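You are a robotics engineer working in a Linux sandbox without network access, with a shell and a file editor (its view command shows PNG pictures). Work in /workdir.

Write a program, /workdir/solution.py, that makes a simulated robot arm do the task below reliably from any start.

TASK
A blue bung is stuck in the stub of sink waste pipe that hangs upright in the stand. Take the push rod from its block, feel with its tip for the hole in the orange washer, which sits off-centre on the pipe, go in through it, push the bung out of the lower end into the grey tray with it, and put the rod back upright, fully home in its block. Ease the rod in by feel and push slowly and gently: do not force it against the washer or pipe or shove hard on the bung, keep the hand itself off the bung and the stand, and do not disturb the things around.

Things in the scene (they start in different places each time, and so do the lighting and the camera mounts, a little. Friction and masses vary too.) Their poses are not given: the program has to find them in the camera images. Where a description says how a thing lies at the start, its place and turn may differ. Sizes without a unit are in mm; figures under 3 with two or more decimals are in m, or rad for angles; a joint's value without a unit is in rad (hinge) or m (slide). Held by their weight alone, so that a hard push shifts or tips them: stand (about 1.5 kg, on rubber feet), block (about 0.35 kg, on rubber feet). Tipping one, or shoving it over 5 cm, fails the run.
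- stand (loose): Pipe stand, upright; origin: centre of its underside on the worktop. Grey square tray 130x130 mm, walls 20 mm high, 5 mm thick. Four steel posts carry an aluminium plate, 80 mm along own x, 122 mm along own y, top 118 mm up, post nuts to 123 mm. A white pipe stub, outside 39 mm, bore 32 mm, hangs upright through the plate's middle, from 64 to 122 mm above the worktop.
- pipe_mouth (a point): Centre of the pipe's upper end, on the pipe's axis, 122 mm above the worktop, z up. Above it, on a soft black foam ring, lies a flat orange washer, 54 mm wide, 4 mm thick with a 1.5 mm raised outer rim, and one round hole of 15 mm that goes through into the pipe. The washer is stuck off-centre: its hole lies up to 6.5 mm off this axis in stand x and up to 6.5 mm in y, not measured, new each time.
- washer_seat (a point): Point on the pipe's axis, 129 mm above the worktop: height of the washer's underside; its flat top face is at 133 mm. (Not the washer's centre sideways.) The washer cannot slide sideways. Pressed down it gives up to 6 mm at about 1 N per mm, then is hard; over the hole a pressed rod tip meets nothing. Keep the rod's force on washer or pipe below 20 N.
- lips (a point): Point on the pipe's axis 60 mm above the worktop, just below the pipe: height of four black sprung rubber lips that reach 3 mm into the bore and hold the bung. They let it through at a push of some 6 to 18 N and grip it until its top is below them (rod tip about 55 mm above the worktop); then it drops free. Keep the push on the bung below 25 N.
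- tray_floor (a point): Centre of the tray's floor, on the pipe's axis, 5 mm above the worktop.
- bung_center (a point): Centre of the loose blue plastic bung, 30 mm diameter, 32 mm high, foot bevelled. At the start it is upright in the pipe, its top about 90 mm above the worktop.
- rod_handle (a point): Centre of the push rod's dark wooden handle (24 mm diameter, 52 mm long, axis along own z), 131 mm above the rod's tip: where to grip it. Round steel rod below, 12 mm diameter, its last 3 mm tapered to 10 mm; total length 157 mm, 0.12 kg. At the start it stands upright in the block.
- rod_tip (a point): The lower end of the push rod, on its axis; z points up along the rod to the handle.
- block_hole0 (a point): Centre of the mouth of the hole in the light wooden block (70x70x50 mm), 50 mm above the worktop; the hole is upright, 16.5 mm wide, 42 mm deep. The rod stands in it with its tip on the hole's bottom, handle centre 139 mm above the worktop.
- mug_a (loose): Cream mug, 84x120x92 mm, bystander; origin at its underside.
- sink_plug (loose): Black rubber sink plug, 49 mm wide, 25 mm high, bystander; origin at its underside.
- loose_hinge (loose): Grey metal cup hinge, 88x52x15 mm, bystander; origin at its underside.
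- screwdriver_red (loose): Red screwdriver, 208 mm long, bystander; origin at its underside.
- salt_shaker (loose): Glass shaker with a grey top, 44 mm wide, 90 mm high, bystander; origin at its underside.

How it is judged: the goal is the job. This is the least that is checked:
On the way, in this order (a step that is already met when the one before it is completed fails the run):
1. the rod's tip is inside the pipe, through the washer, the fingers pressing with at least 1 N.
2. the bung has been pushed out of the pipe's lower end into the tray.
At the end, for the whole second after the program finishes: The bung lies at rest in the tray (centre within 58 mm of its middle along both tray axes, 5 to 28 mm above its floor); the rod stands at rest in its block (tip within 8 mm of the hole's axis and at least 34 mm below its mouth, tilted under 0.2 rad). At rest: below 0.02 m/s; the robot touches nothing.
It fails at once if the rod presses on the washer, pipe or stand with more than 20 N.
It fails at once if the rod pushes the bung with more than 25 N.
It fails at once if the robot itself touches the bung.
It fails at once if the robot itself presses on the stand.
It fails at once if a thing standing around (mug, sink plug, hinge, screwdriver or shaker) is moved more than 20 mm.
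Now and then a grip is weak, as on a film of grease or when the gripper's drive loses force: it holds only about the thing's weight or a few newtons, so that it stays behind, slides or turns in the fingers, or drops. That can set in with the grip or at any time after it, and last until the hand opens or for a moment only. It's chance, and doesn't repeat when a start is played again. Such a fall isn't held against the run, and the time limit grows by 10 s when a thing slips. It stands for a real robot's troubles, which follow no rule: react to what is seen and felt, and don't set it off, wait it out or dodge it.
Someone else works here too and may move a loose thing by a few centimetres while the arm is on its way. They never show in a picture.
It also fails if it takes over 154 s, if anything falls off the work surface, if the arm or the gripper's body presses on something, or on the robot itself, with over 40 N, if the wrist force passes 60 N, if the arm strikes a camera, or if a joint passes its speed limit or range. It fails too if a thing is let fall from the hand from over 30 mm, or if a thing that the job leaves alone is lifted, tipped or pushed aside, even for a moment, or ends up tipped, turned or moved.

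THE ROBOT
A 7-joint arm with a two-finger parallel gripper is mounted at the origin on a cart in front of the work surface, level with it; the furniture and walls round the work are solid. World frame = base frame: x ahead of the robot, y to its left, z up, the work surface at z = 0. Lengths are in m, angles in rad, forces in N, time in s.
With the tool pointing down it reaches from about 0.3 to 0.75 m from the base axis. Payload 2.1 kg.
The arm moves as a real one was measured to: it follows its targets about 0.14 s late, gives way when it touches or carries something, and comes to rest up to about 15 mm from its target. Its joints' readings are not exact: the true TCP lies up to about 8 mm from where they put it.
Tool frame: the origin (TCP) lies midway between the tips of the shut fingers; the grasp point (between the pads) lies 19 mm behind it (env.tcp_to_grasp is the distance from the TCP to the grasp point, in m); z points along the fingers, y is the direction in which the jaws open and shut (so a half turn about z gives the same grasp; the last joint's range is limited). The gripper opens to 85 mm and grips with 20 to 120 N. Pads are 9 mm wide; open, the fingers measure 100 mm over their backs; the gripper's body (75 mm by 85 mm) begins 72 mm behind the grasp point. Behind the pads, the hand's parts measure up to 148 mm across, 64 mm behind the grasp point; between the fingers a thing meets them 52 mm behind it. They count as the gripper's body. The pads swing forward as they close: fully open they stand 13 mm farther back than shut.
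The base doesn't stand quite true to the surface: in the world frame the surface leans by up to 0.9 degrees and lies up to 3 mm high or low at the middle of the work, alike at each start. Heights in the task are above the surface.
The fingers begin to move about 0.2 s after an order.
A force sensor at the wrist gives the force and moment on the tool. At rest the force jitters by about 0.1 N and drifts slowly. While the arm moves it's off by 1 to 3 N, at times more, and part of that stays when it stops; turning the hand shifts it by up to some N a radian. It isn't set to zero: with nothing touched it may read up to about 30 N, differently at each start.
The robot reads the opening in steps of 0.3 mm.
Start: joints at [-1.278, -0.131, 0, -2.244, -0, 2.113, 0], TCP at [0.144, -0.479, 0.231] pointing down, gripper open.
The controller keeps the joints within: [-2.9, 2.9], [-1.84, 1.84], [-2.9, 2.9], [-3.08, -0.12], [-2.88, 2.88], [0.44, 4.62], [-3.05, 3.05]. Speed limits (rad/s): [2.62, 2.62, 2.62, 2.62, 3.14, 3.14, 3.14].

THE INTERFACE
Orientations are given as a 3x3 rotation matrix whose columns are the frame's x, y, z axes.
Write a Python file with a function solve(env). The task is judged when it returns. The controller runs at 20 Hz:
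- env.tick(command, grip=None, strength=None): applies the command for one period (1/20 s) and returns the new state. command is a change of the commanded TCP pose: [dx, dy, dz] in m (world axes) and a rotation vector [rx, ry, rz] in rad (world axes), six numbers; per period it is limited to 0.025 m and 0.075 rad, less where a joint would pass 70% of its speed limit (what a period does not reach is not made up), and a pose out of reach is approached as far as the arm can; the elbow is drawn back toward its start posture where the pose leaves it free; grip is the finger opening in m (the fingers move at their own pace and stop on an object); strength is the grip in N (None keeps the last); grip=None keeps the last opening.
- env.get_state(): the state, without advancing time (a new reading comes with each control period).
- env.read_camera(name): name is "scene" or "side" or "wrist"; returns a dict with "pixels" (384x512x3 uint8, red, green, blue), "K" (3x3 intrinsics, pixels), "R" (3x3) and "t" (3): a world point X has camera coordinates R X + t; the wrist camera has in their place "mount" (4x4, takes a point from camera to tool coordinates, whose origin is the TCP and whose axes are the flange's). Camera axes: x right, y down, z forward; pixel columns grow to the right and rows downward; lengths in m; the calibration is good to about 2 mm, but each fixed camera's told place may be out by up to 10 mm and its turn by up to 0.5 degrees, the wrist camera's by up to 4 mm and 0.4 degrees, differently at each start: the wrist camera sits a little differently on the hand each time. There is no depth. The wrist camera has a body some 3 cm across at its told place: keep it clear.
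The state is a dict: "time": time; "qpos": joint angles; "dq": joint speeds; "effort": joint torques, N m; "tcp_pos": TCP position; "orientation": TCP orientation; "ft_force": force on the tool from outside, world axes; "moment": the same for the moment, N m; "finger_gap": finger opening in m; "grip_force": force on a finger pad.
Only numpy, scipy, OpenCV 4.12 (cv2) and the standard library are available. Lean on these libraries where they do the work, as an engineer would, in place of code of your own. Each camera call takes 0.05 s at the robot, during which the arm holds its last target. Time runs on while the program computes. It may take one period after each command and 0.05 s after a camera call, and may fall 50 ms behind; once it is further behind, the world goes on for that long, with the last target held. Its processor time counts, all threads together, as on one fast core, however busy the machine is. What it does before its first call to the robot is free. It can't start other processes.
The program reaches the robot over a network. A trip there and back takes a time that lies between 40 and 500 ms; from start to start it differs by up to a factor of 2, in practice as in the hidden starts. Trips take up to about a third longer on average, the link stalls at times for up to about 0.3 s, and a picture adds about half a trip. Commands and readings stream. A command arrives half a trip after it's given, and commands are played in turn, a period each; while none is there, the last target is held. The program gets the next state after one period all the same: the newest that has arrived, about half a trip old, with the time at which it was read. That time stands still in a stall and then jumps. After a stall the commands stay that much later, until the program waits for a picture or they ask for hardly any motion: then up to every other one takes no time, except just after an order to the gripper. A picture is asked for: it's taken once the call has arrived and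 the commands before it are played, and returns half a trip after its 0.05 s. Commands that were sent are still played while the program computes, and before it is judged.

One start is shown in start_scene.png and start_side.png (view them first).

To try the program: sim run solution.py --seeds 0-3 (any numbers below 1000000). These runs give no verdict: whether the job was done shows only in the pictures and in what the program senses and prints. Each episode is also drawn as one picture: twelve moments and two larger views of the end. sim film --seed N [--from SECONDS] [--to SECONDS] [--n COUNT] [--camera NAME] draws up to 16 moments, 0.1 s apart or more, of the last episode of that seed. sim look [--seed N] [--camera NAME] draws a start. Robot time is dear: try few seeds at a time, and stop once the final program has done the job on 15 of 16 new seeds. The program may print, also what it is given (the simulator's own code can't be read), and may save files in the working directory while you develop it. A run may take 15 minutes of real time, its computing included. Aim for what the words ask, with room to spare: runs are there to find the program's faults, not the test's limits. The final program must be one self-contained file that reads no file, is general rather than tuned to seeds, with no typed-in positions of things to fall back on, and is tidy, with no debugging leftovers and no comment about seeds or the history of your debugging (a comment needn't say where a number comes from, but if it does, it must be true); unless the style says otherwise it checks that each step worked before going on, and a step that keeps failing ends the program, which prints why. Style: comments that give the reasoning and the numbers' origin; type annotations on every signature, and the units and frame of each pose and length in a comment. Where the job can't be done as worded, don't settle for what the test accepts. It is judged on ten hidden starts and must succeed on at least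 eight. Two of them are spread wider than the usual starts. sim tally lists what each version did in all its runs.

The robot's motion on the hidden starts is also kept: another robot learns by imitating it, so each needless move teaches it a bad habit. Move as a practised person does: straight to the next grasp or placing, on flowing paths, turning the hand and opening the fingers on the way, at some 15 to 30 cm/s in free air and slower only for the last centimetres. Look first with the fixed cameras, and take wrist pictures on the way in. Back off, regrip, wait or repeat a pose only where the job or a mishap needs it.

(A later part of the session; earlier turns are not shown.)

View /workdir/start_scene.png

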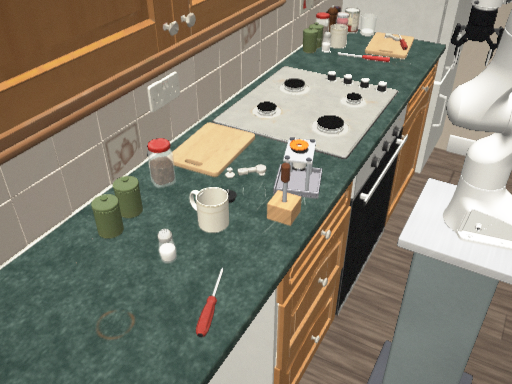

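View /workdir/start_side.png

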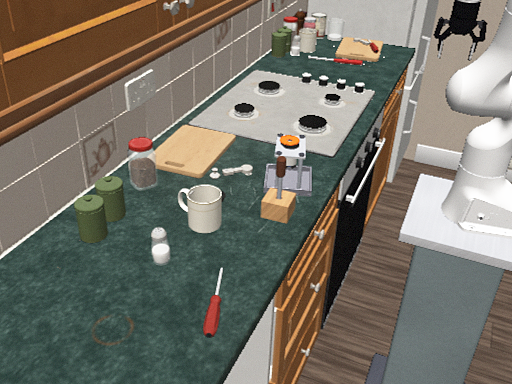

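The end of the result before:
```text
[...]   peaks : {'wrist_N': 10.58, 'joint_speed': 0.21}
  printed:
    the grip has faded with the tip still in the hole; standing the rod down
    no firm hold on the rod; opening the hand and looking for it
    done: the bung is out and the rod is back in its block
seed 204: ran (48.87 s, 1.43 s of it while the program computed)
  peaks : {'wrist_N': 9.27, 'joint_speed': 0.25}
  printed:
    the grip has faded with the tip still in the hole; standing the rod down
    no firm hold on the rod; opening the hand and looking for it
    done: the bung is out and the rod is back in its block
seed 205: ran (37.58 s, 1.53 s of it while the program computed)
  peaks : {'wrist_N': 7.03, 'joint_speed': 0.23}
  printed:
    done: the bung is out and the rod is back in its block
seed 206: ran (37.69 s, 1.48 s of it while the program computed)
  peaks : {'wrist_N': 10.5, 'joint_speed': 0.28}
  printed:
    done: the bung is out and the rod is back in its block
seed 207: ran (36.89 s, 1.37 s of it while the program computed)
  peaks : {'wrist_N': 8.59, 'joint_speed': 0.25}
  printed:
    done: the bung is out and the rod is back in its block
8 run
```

```bash
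cd /workdir && sim run solution.py --seeds 208-215 | grep -v drawn | sed 's/(forces smoothed.*limit)//'; sim tally | tail -3
```

```text
seed 208: ran (46.61 s, 2.1 s of it while the program computed)
  peaks : {'wrist_N': 8.07, 'joint_speed': 0.3}
  printed:
    no firm hold on the rod; opening the hand and looking for it
    done: the bung is out and the rod is back in its block
seed 209: ran (39.91 s, 1.29 s of it while the program computed)
  peaks : {'wrist_N': 7.43, 'joint_speed': 0.34}
  printed:
    done: the bung is out and the rod is back in its block
seed 210: ran (35.18 s, 1.48 s of it while the program computed)
  peaks : {'wrist_N': 7.69, 'joint_speed': 0.23}
  printed:
    done: the bung is out and the rod is back in its block
seed 211: ran (35.72 s, 1.5 s of it while the program computed)
  peaks : {'wrist_N': 5.73, 'joint_speed': 0.24}
  printed:
    done: the bung is out and the rod is back in its block
seed 212: ran (36.69 s, 1.36 s of it while the program computed)
  peaks : {'wrist_N': 13.57, 'joint_speed': 0.28}
  printed:
    done: the bung is out and the rod is back in its block
seed 213: ran (43.81 s, 1.48 s of it while the program computed)
  peaks : {'wrist_N': 7.45, 'joint_speed': 0.32}
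  printed:
    the grip has faded with the tip still in the hole; standing the rod down
    no firm hold on the rod; opening the hand and looking for it
    done: the bung is out and the rod is back in its block
seed 214: ran (36.95 s, 1.66 s of it while the program computed)
  peaks : {'wrist_N': 12.1, 'joint_speed': 0.21}
  printed:
    done: the bung is out and the rod is back in its block
seed 215: ran (37.08 s, 1.17 s of it while the program computed)
  peaks : {'wrist_N': 10.55, 'joint_speed': 0.22}
  printed:
    done: the bung is out and the rod is back in its block
8 run
version 20, dev.py: 1 runs, on seeds 105; peak wrist force 13 N, highest fall 15 mm, largest shift of a thing to be left alone 1 mm
version 21, dev.py: 1 runs, on seeds 36; peak wrist force 9 N, highest fall 10 mm, largest shift of a thing to be left alone 1 mm
version 22, solution.py as it stands: 16 runs, on seeds 200-215; peak wrist force 14 N, highest fall 14 mm, largest shift of a thing to be left alone 14 mm
```

```bash
cd /workdir && sim tally | grep -v ' 1 mm$'; python3 - <<'E'
import cv2,glob,numpy as np
A=[];B=[]
for s in range(200,216):
    im=cv2.imread(sorted(glob.glob('pics/film_*_%d.png'%s))[-1])
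    c=im[675+80:675+380,600+170:600+490].copy();c=cv2.resize(c,None,fx=1.5,fy=1.5,interpolation=cv2.INTER_CUBIC);cv2.putText(c,str(s),(5,22),0,.8,(0,255,255),2);A.append(c)
    a,b=im[0:225,0:300],im[450:675,900:1200]
    d=np.dstack([cv2.cvtColor(x,cv2.COLOR_BGR2GRAY) for x in(a,a,b)])[55:200,70:230];d=cv2.resize(d,None,fx=3,fy=3,interpolation=cv2.INTER_CUBIC);cv2.putText(d,str(s),(5,22),0,.8,(0,255,255),2);B.append(d)
for n,L in(('ends',A),('diffs',B)):cv2.imwrite('pics/%s.png'%n,np.vstack([np.hstack(L[i:i+4]) for i in range(0,16,4)]))
E
```

View /workdir/pics/ends.png

View /workdir/pics/diffs.png

```text
versions 1-10: 46 runs
version 15, dev.py: 1 runs, on seeds 34; peak wrist force 8 N, highest fall 9 mm, largest shift of a thing to be left alone 0 mm
version 22, solution.py as it stands: 16 runs, on seeds 200-215; peak wrist force 14 N, highest fall 14 mm, largest shift of a thing to be left alone 14 mm
```

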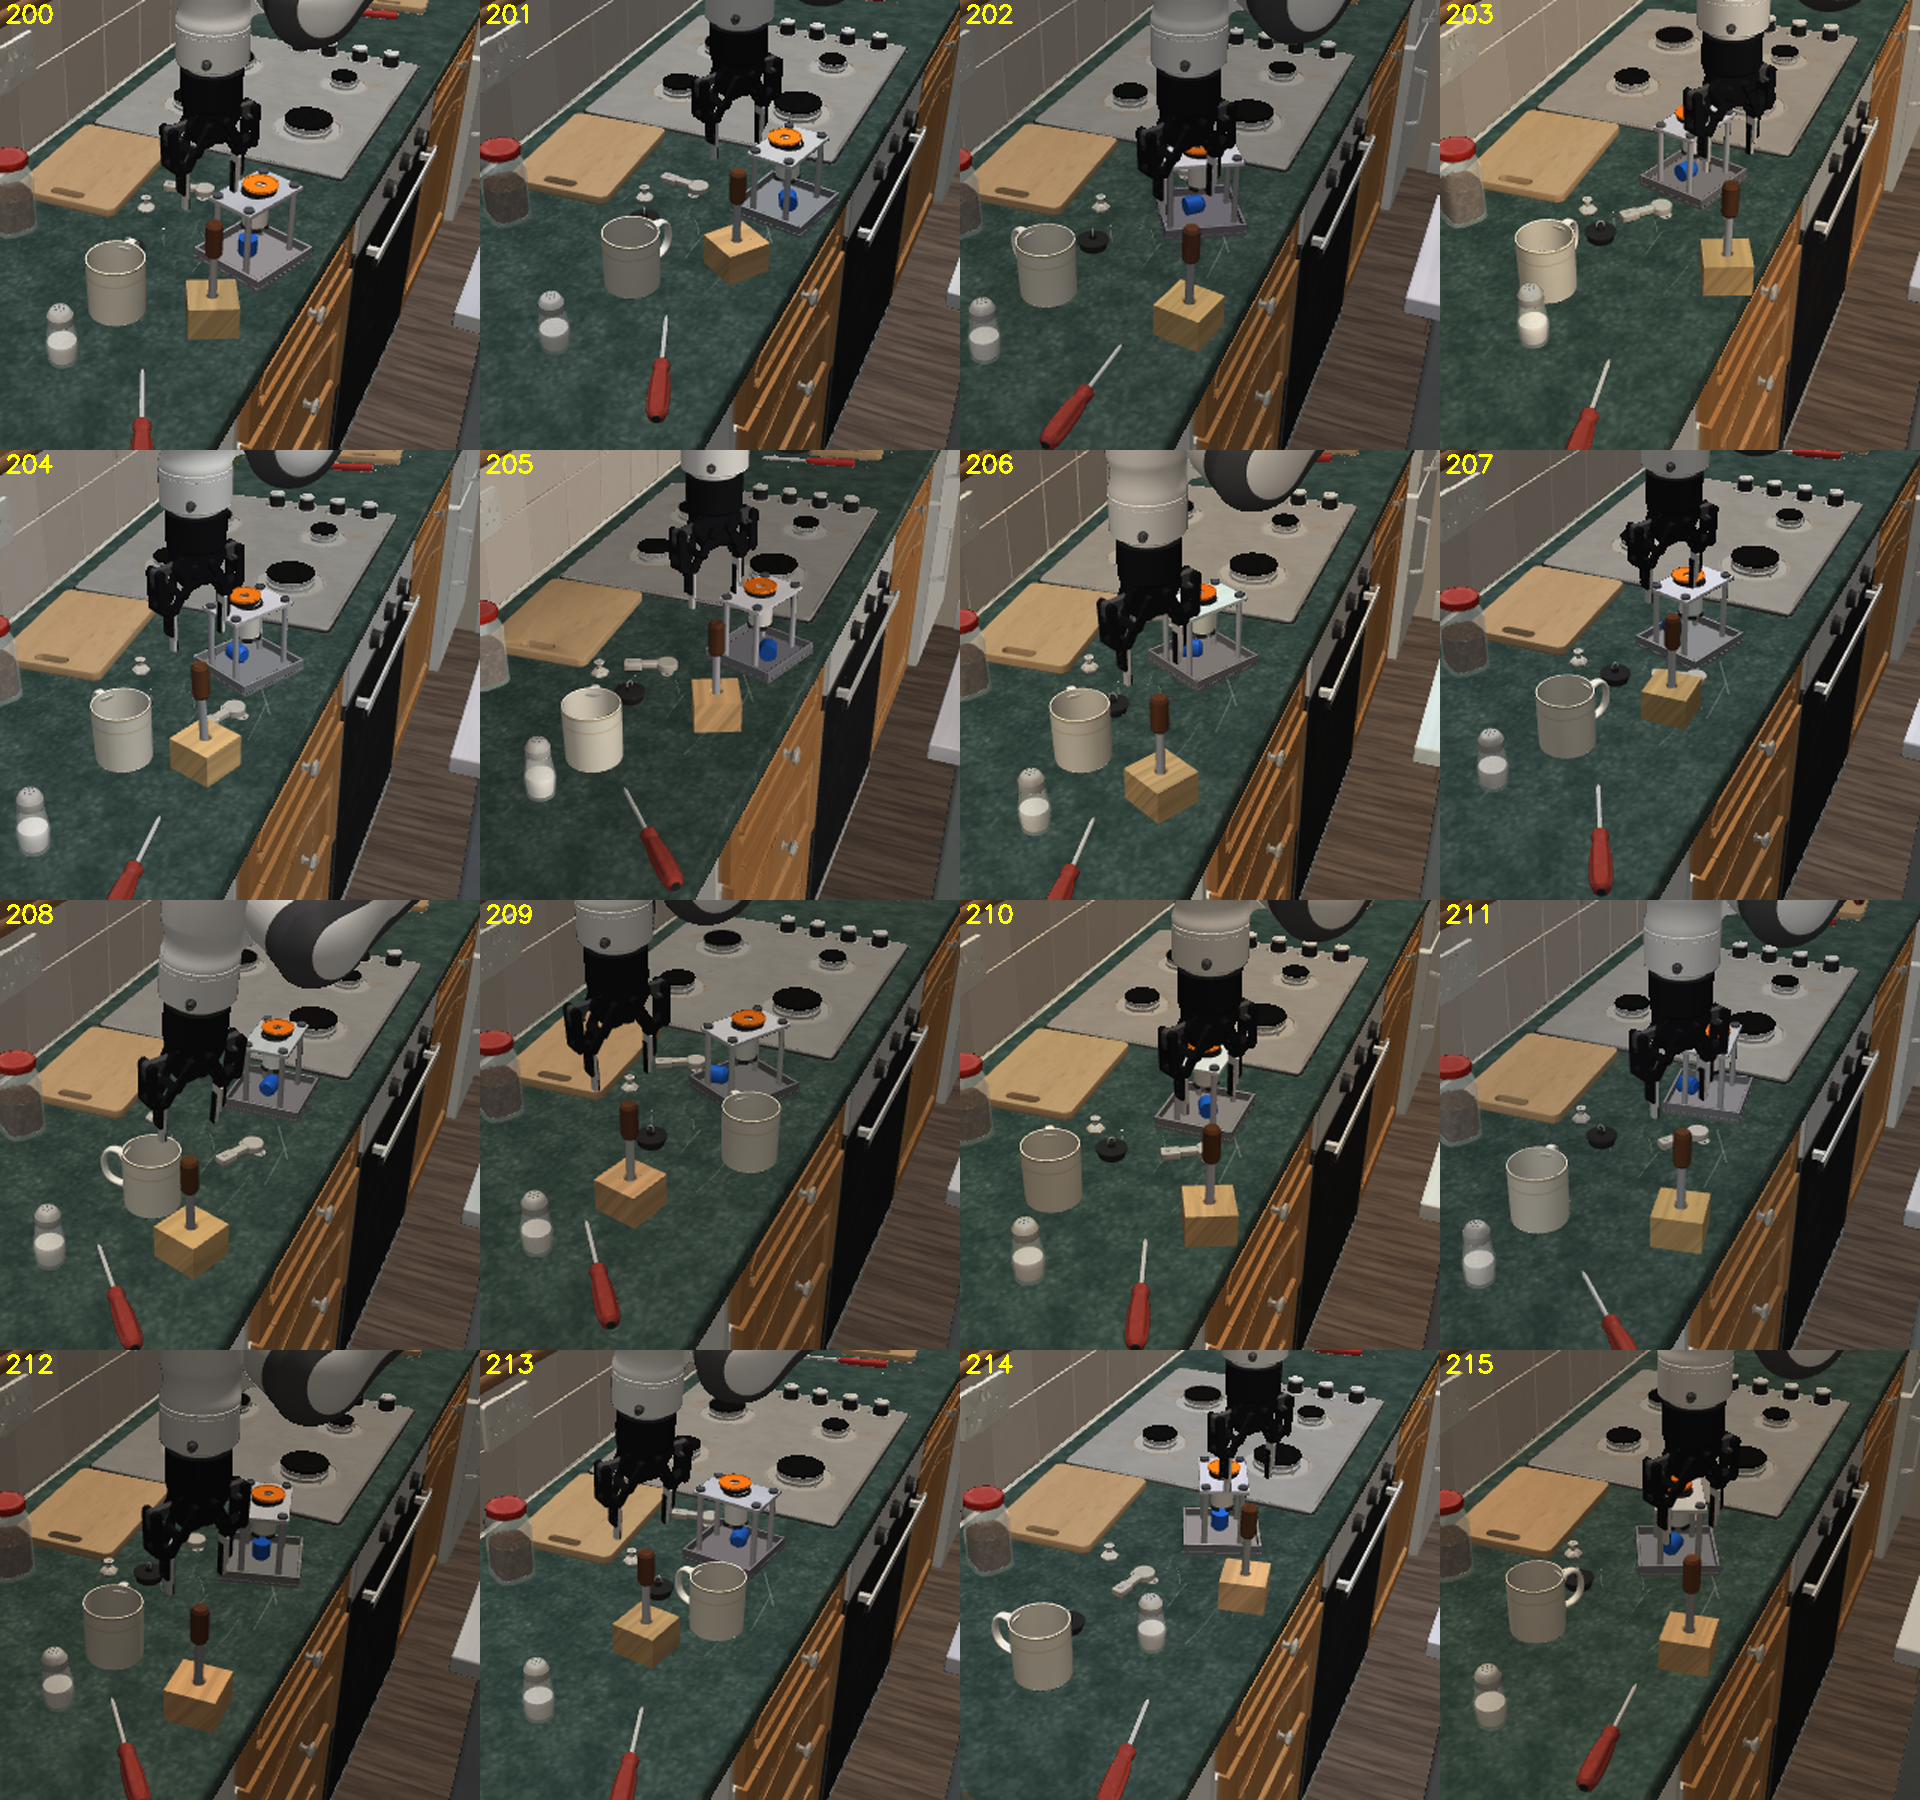

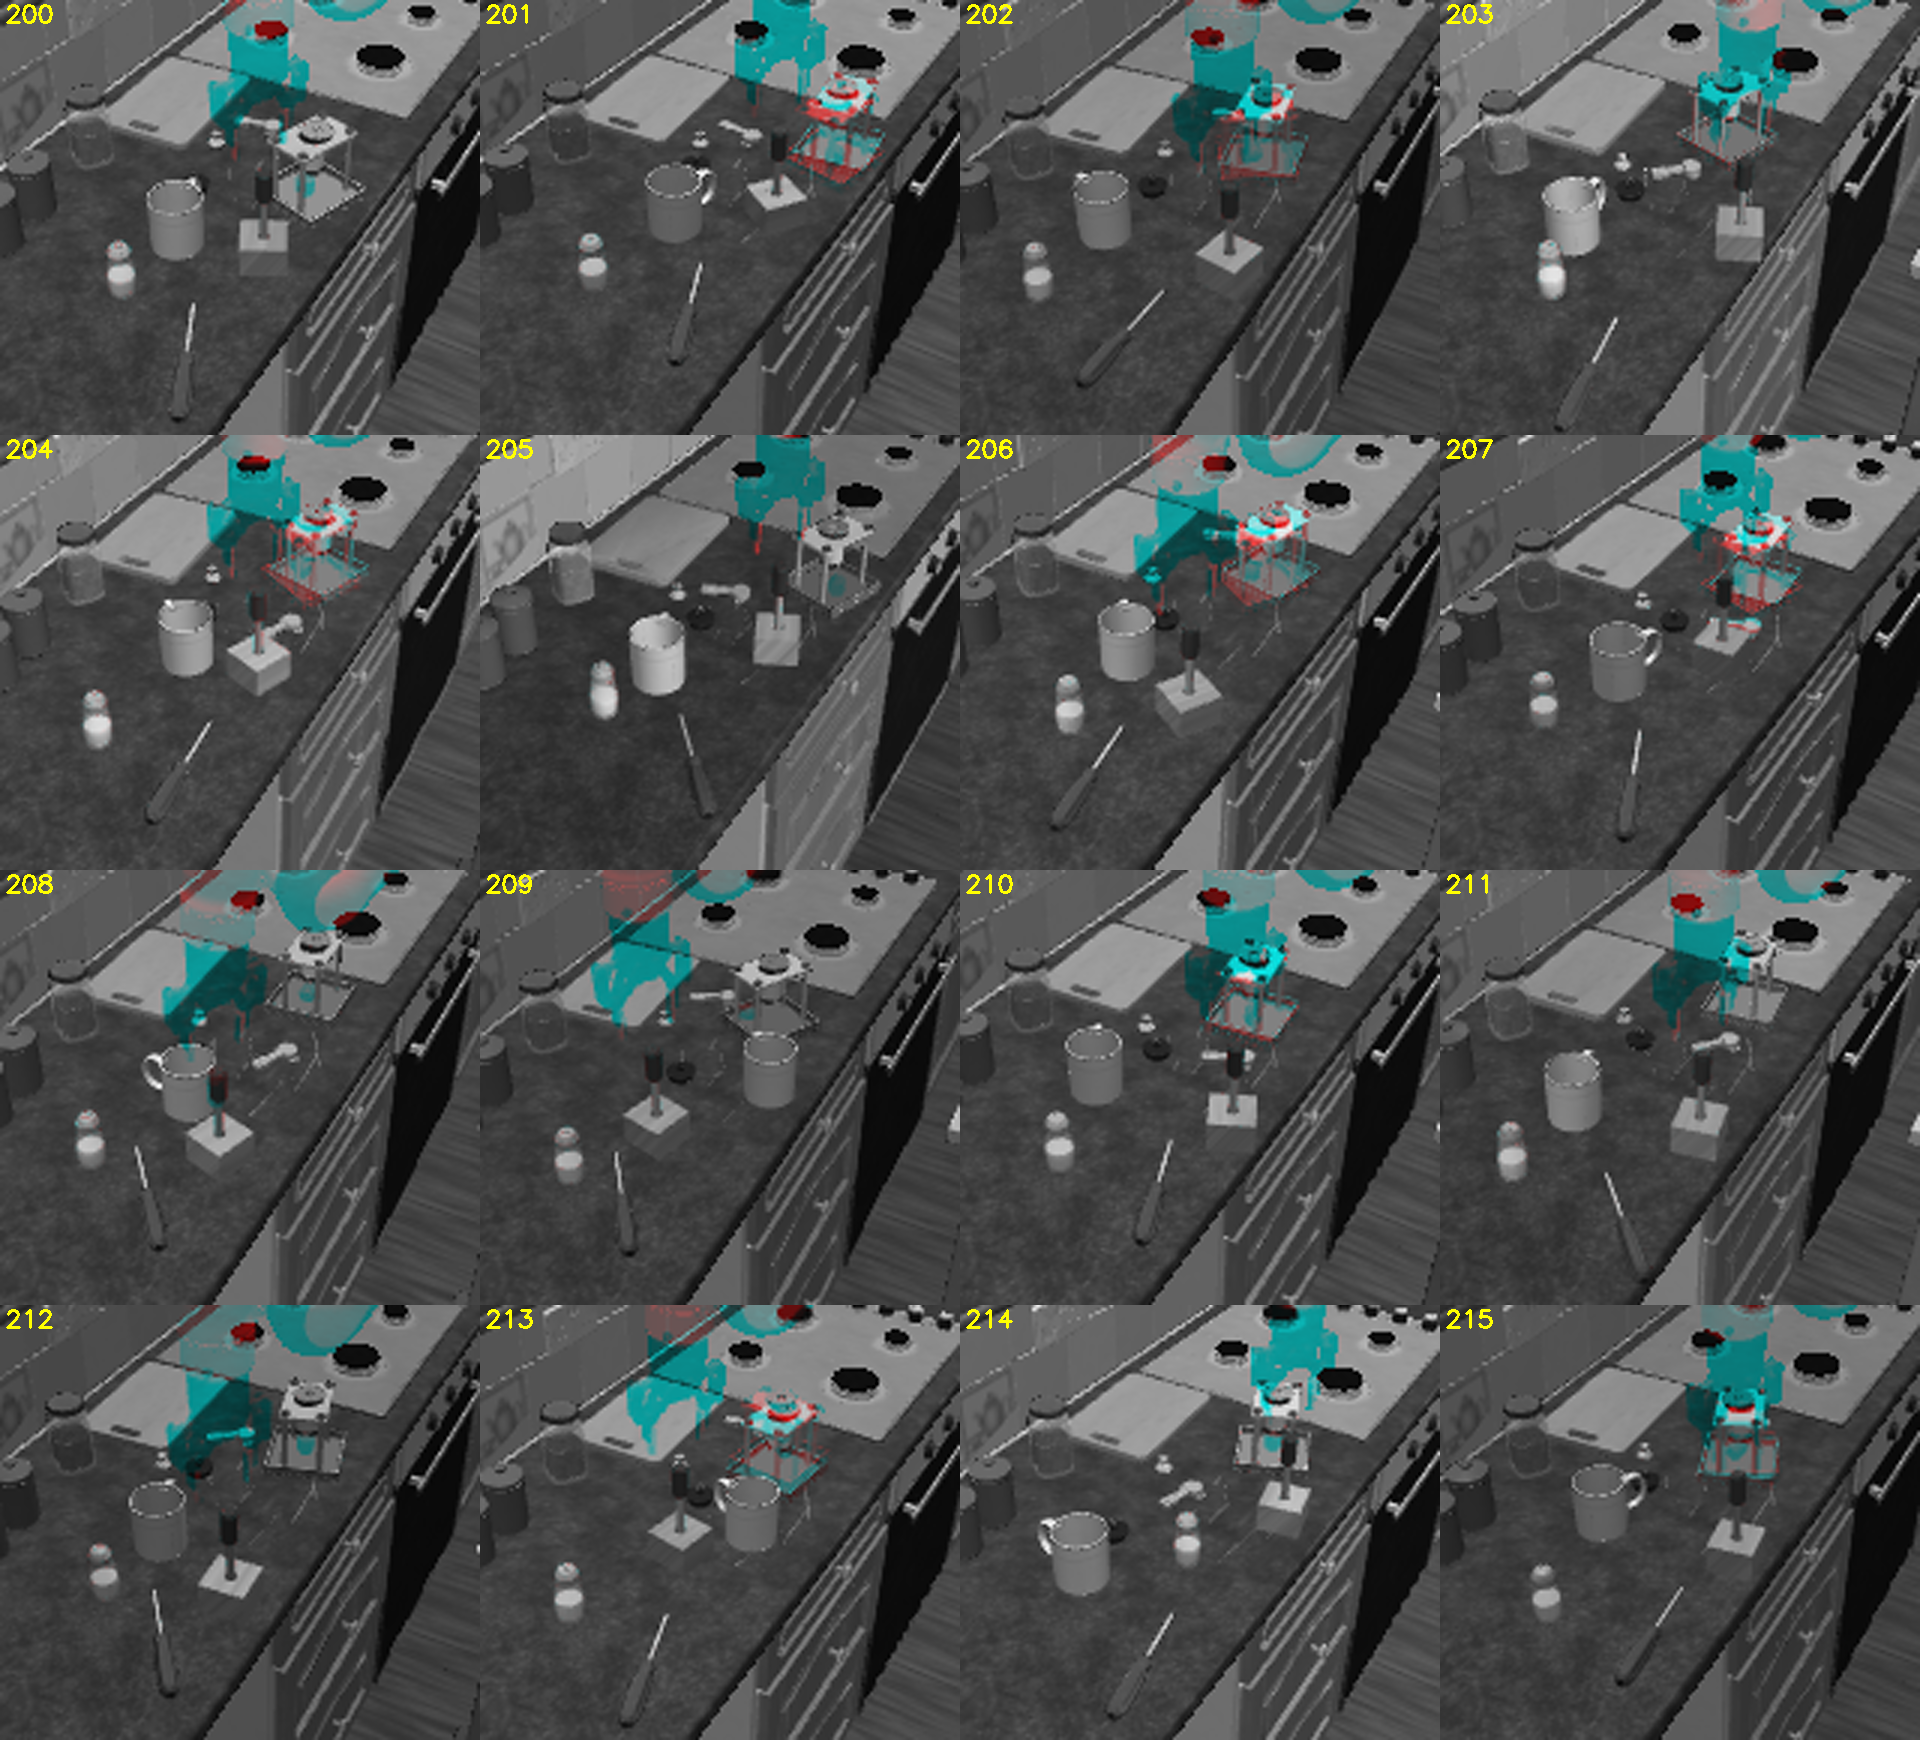

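```bash
cd /workdir && sim film --seed 207 --from 5.5 --to 36.8 --n 12 --camera wrist; sim film --seed 204 --from 0 --to 48.8 --n 2 --camera side;  sim film --seed 207 --from 0 --to 36.8 --n 4 --camera side
```

```text
picture: /workdir/pics/part_5_207.png
picture: /workdir/pics/part_6_204.png
picture: /workdir/pics/part_7_207.png
```

View /workdir/pics/part_5_207.png

View /workdir/pics/part_6_204.png

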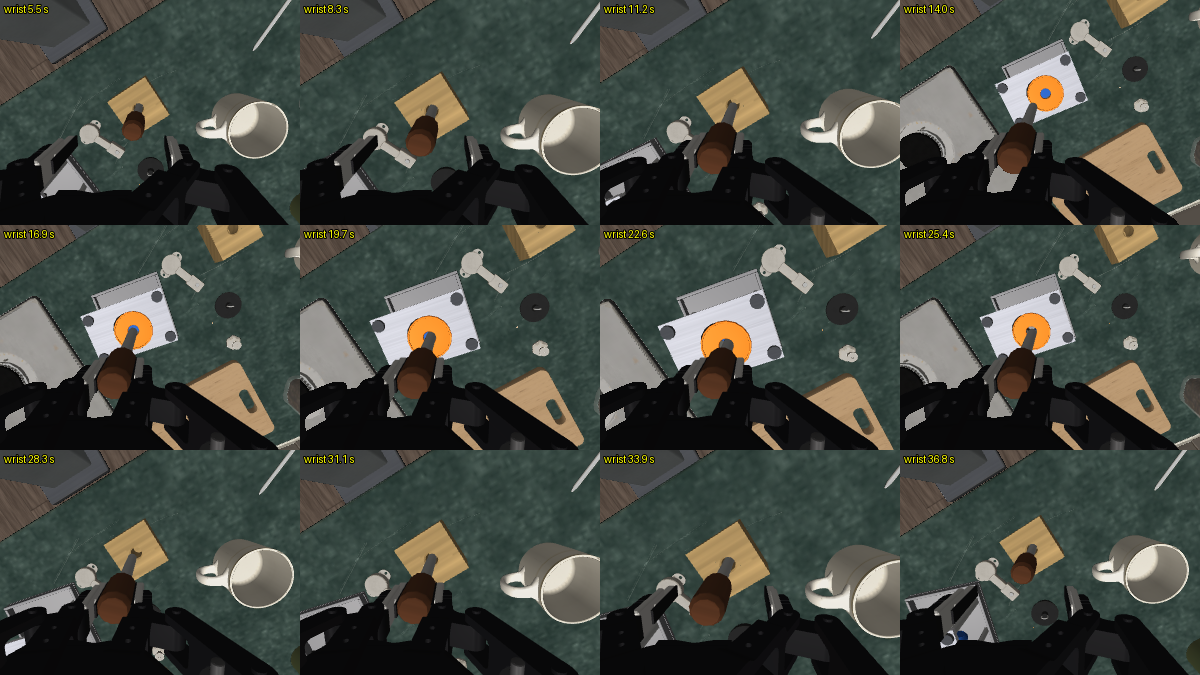

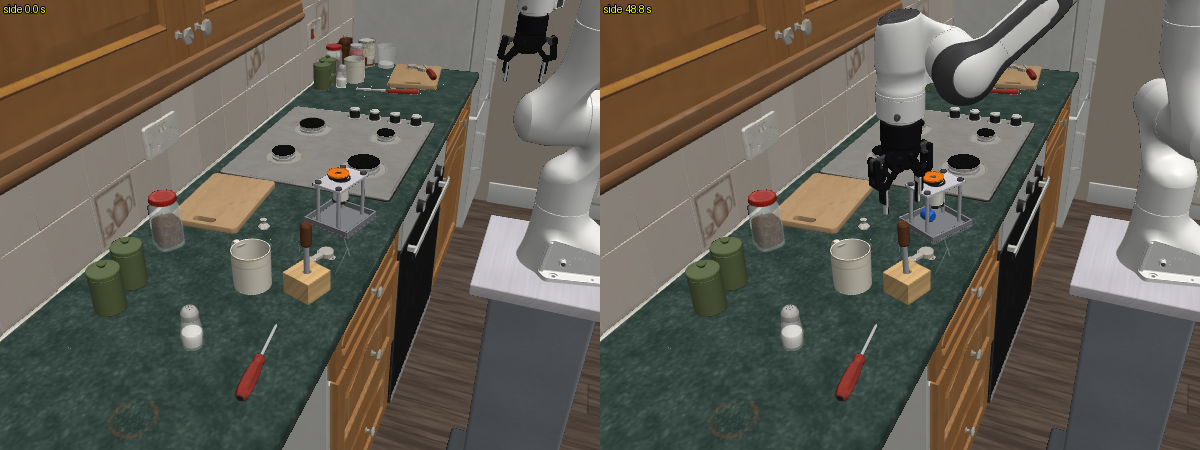

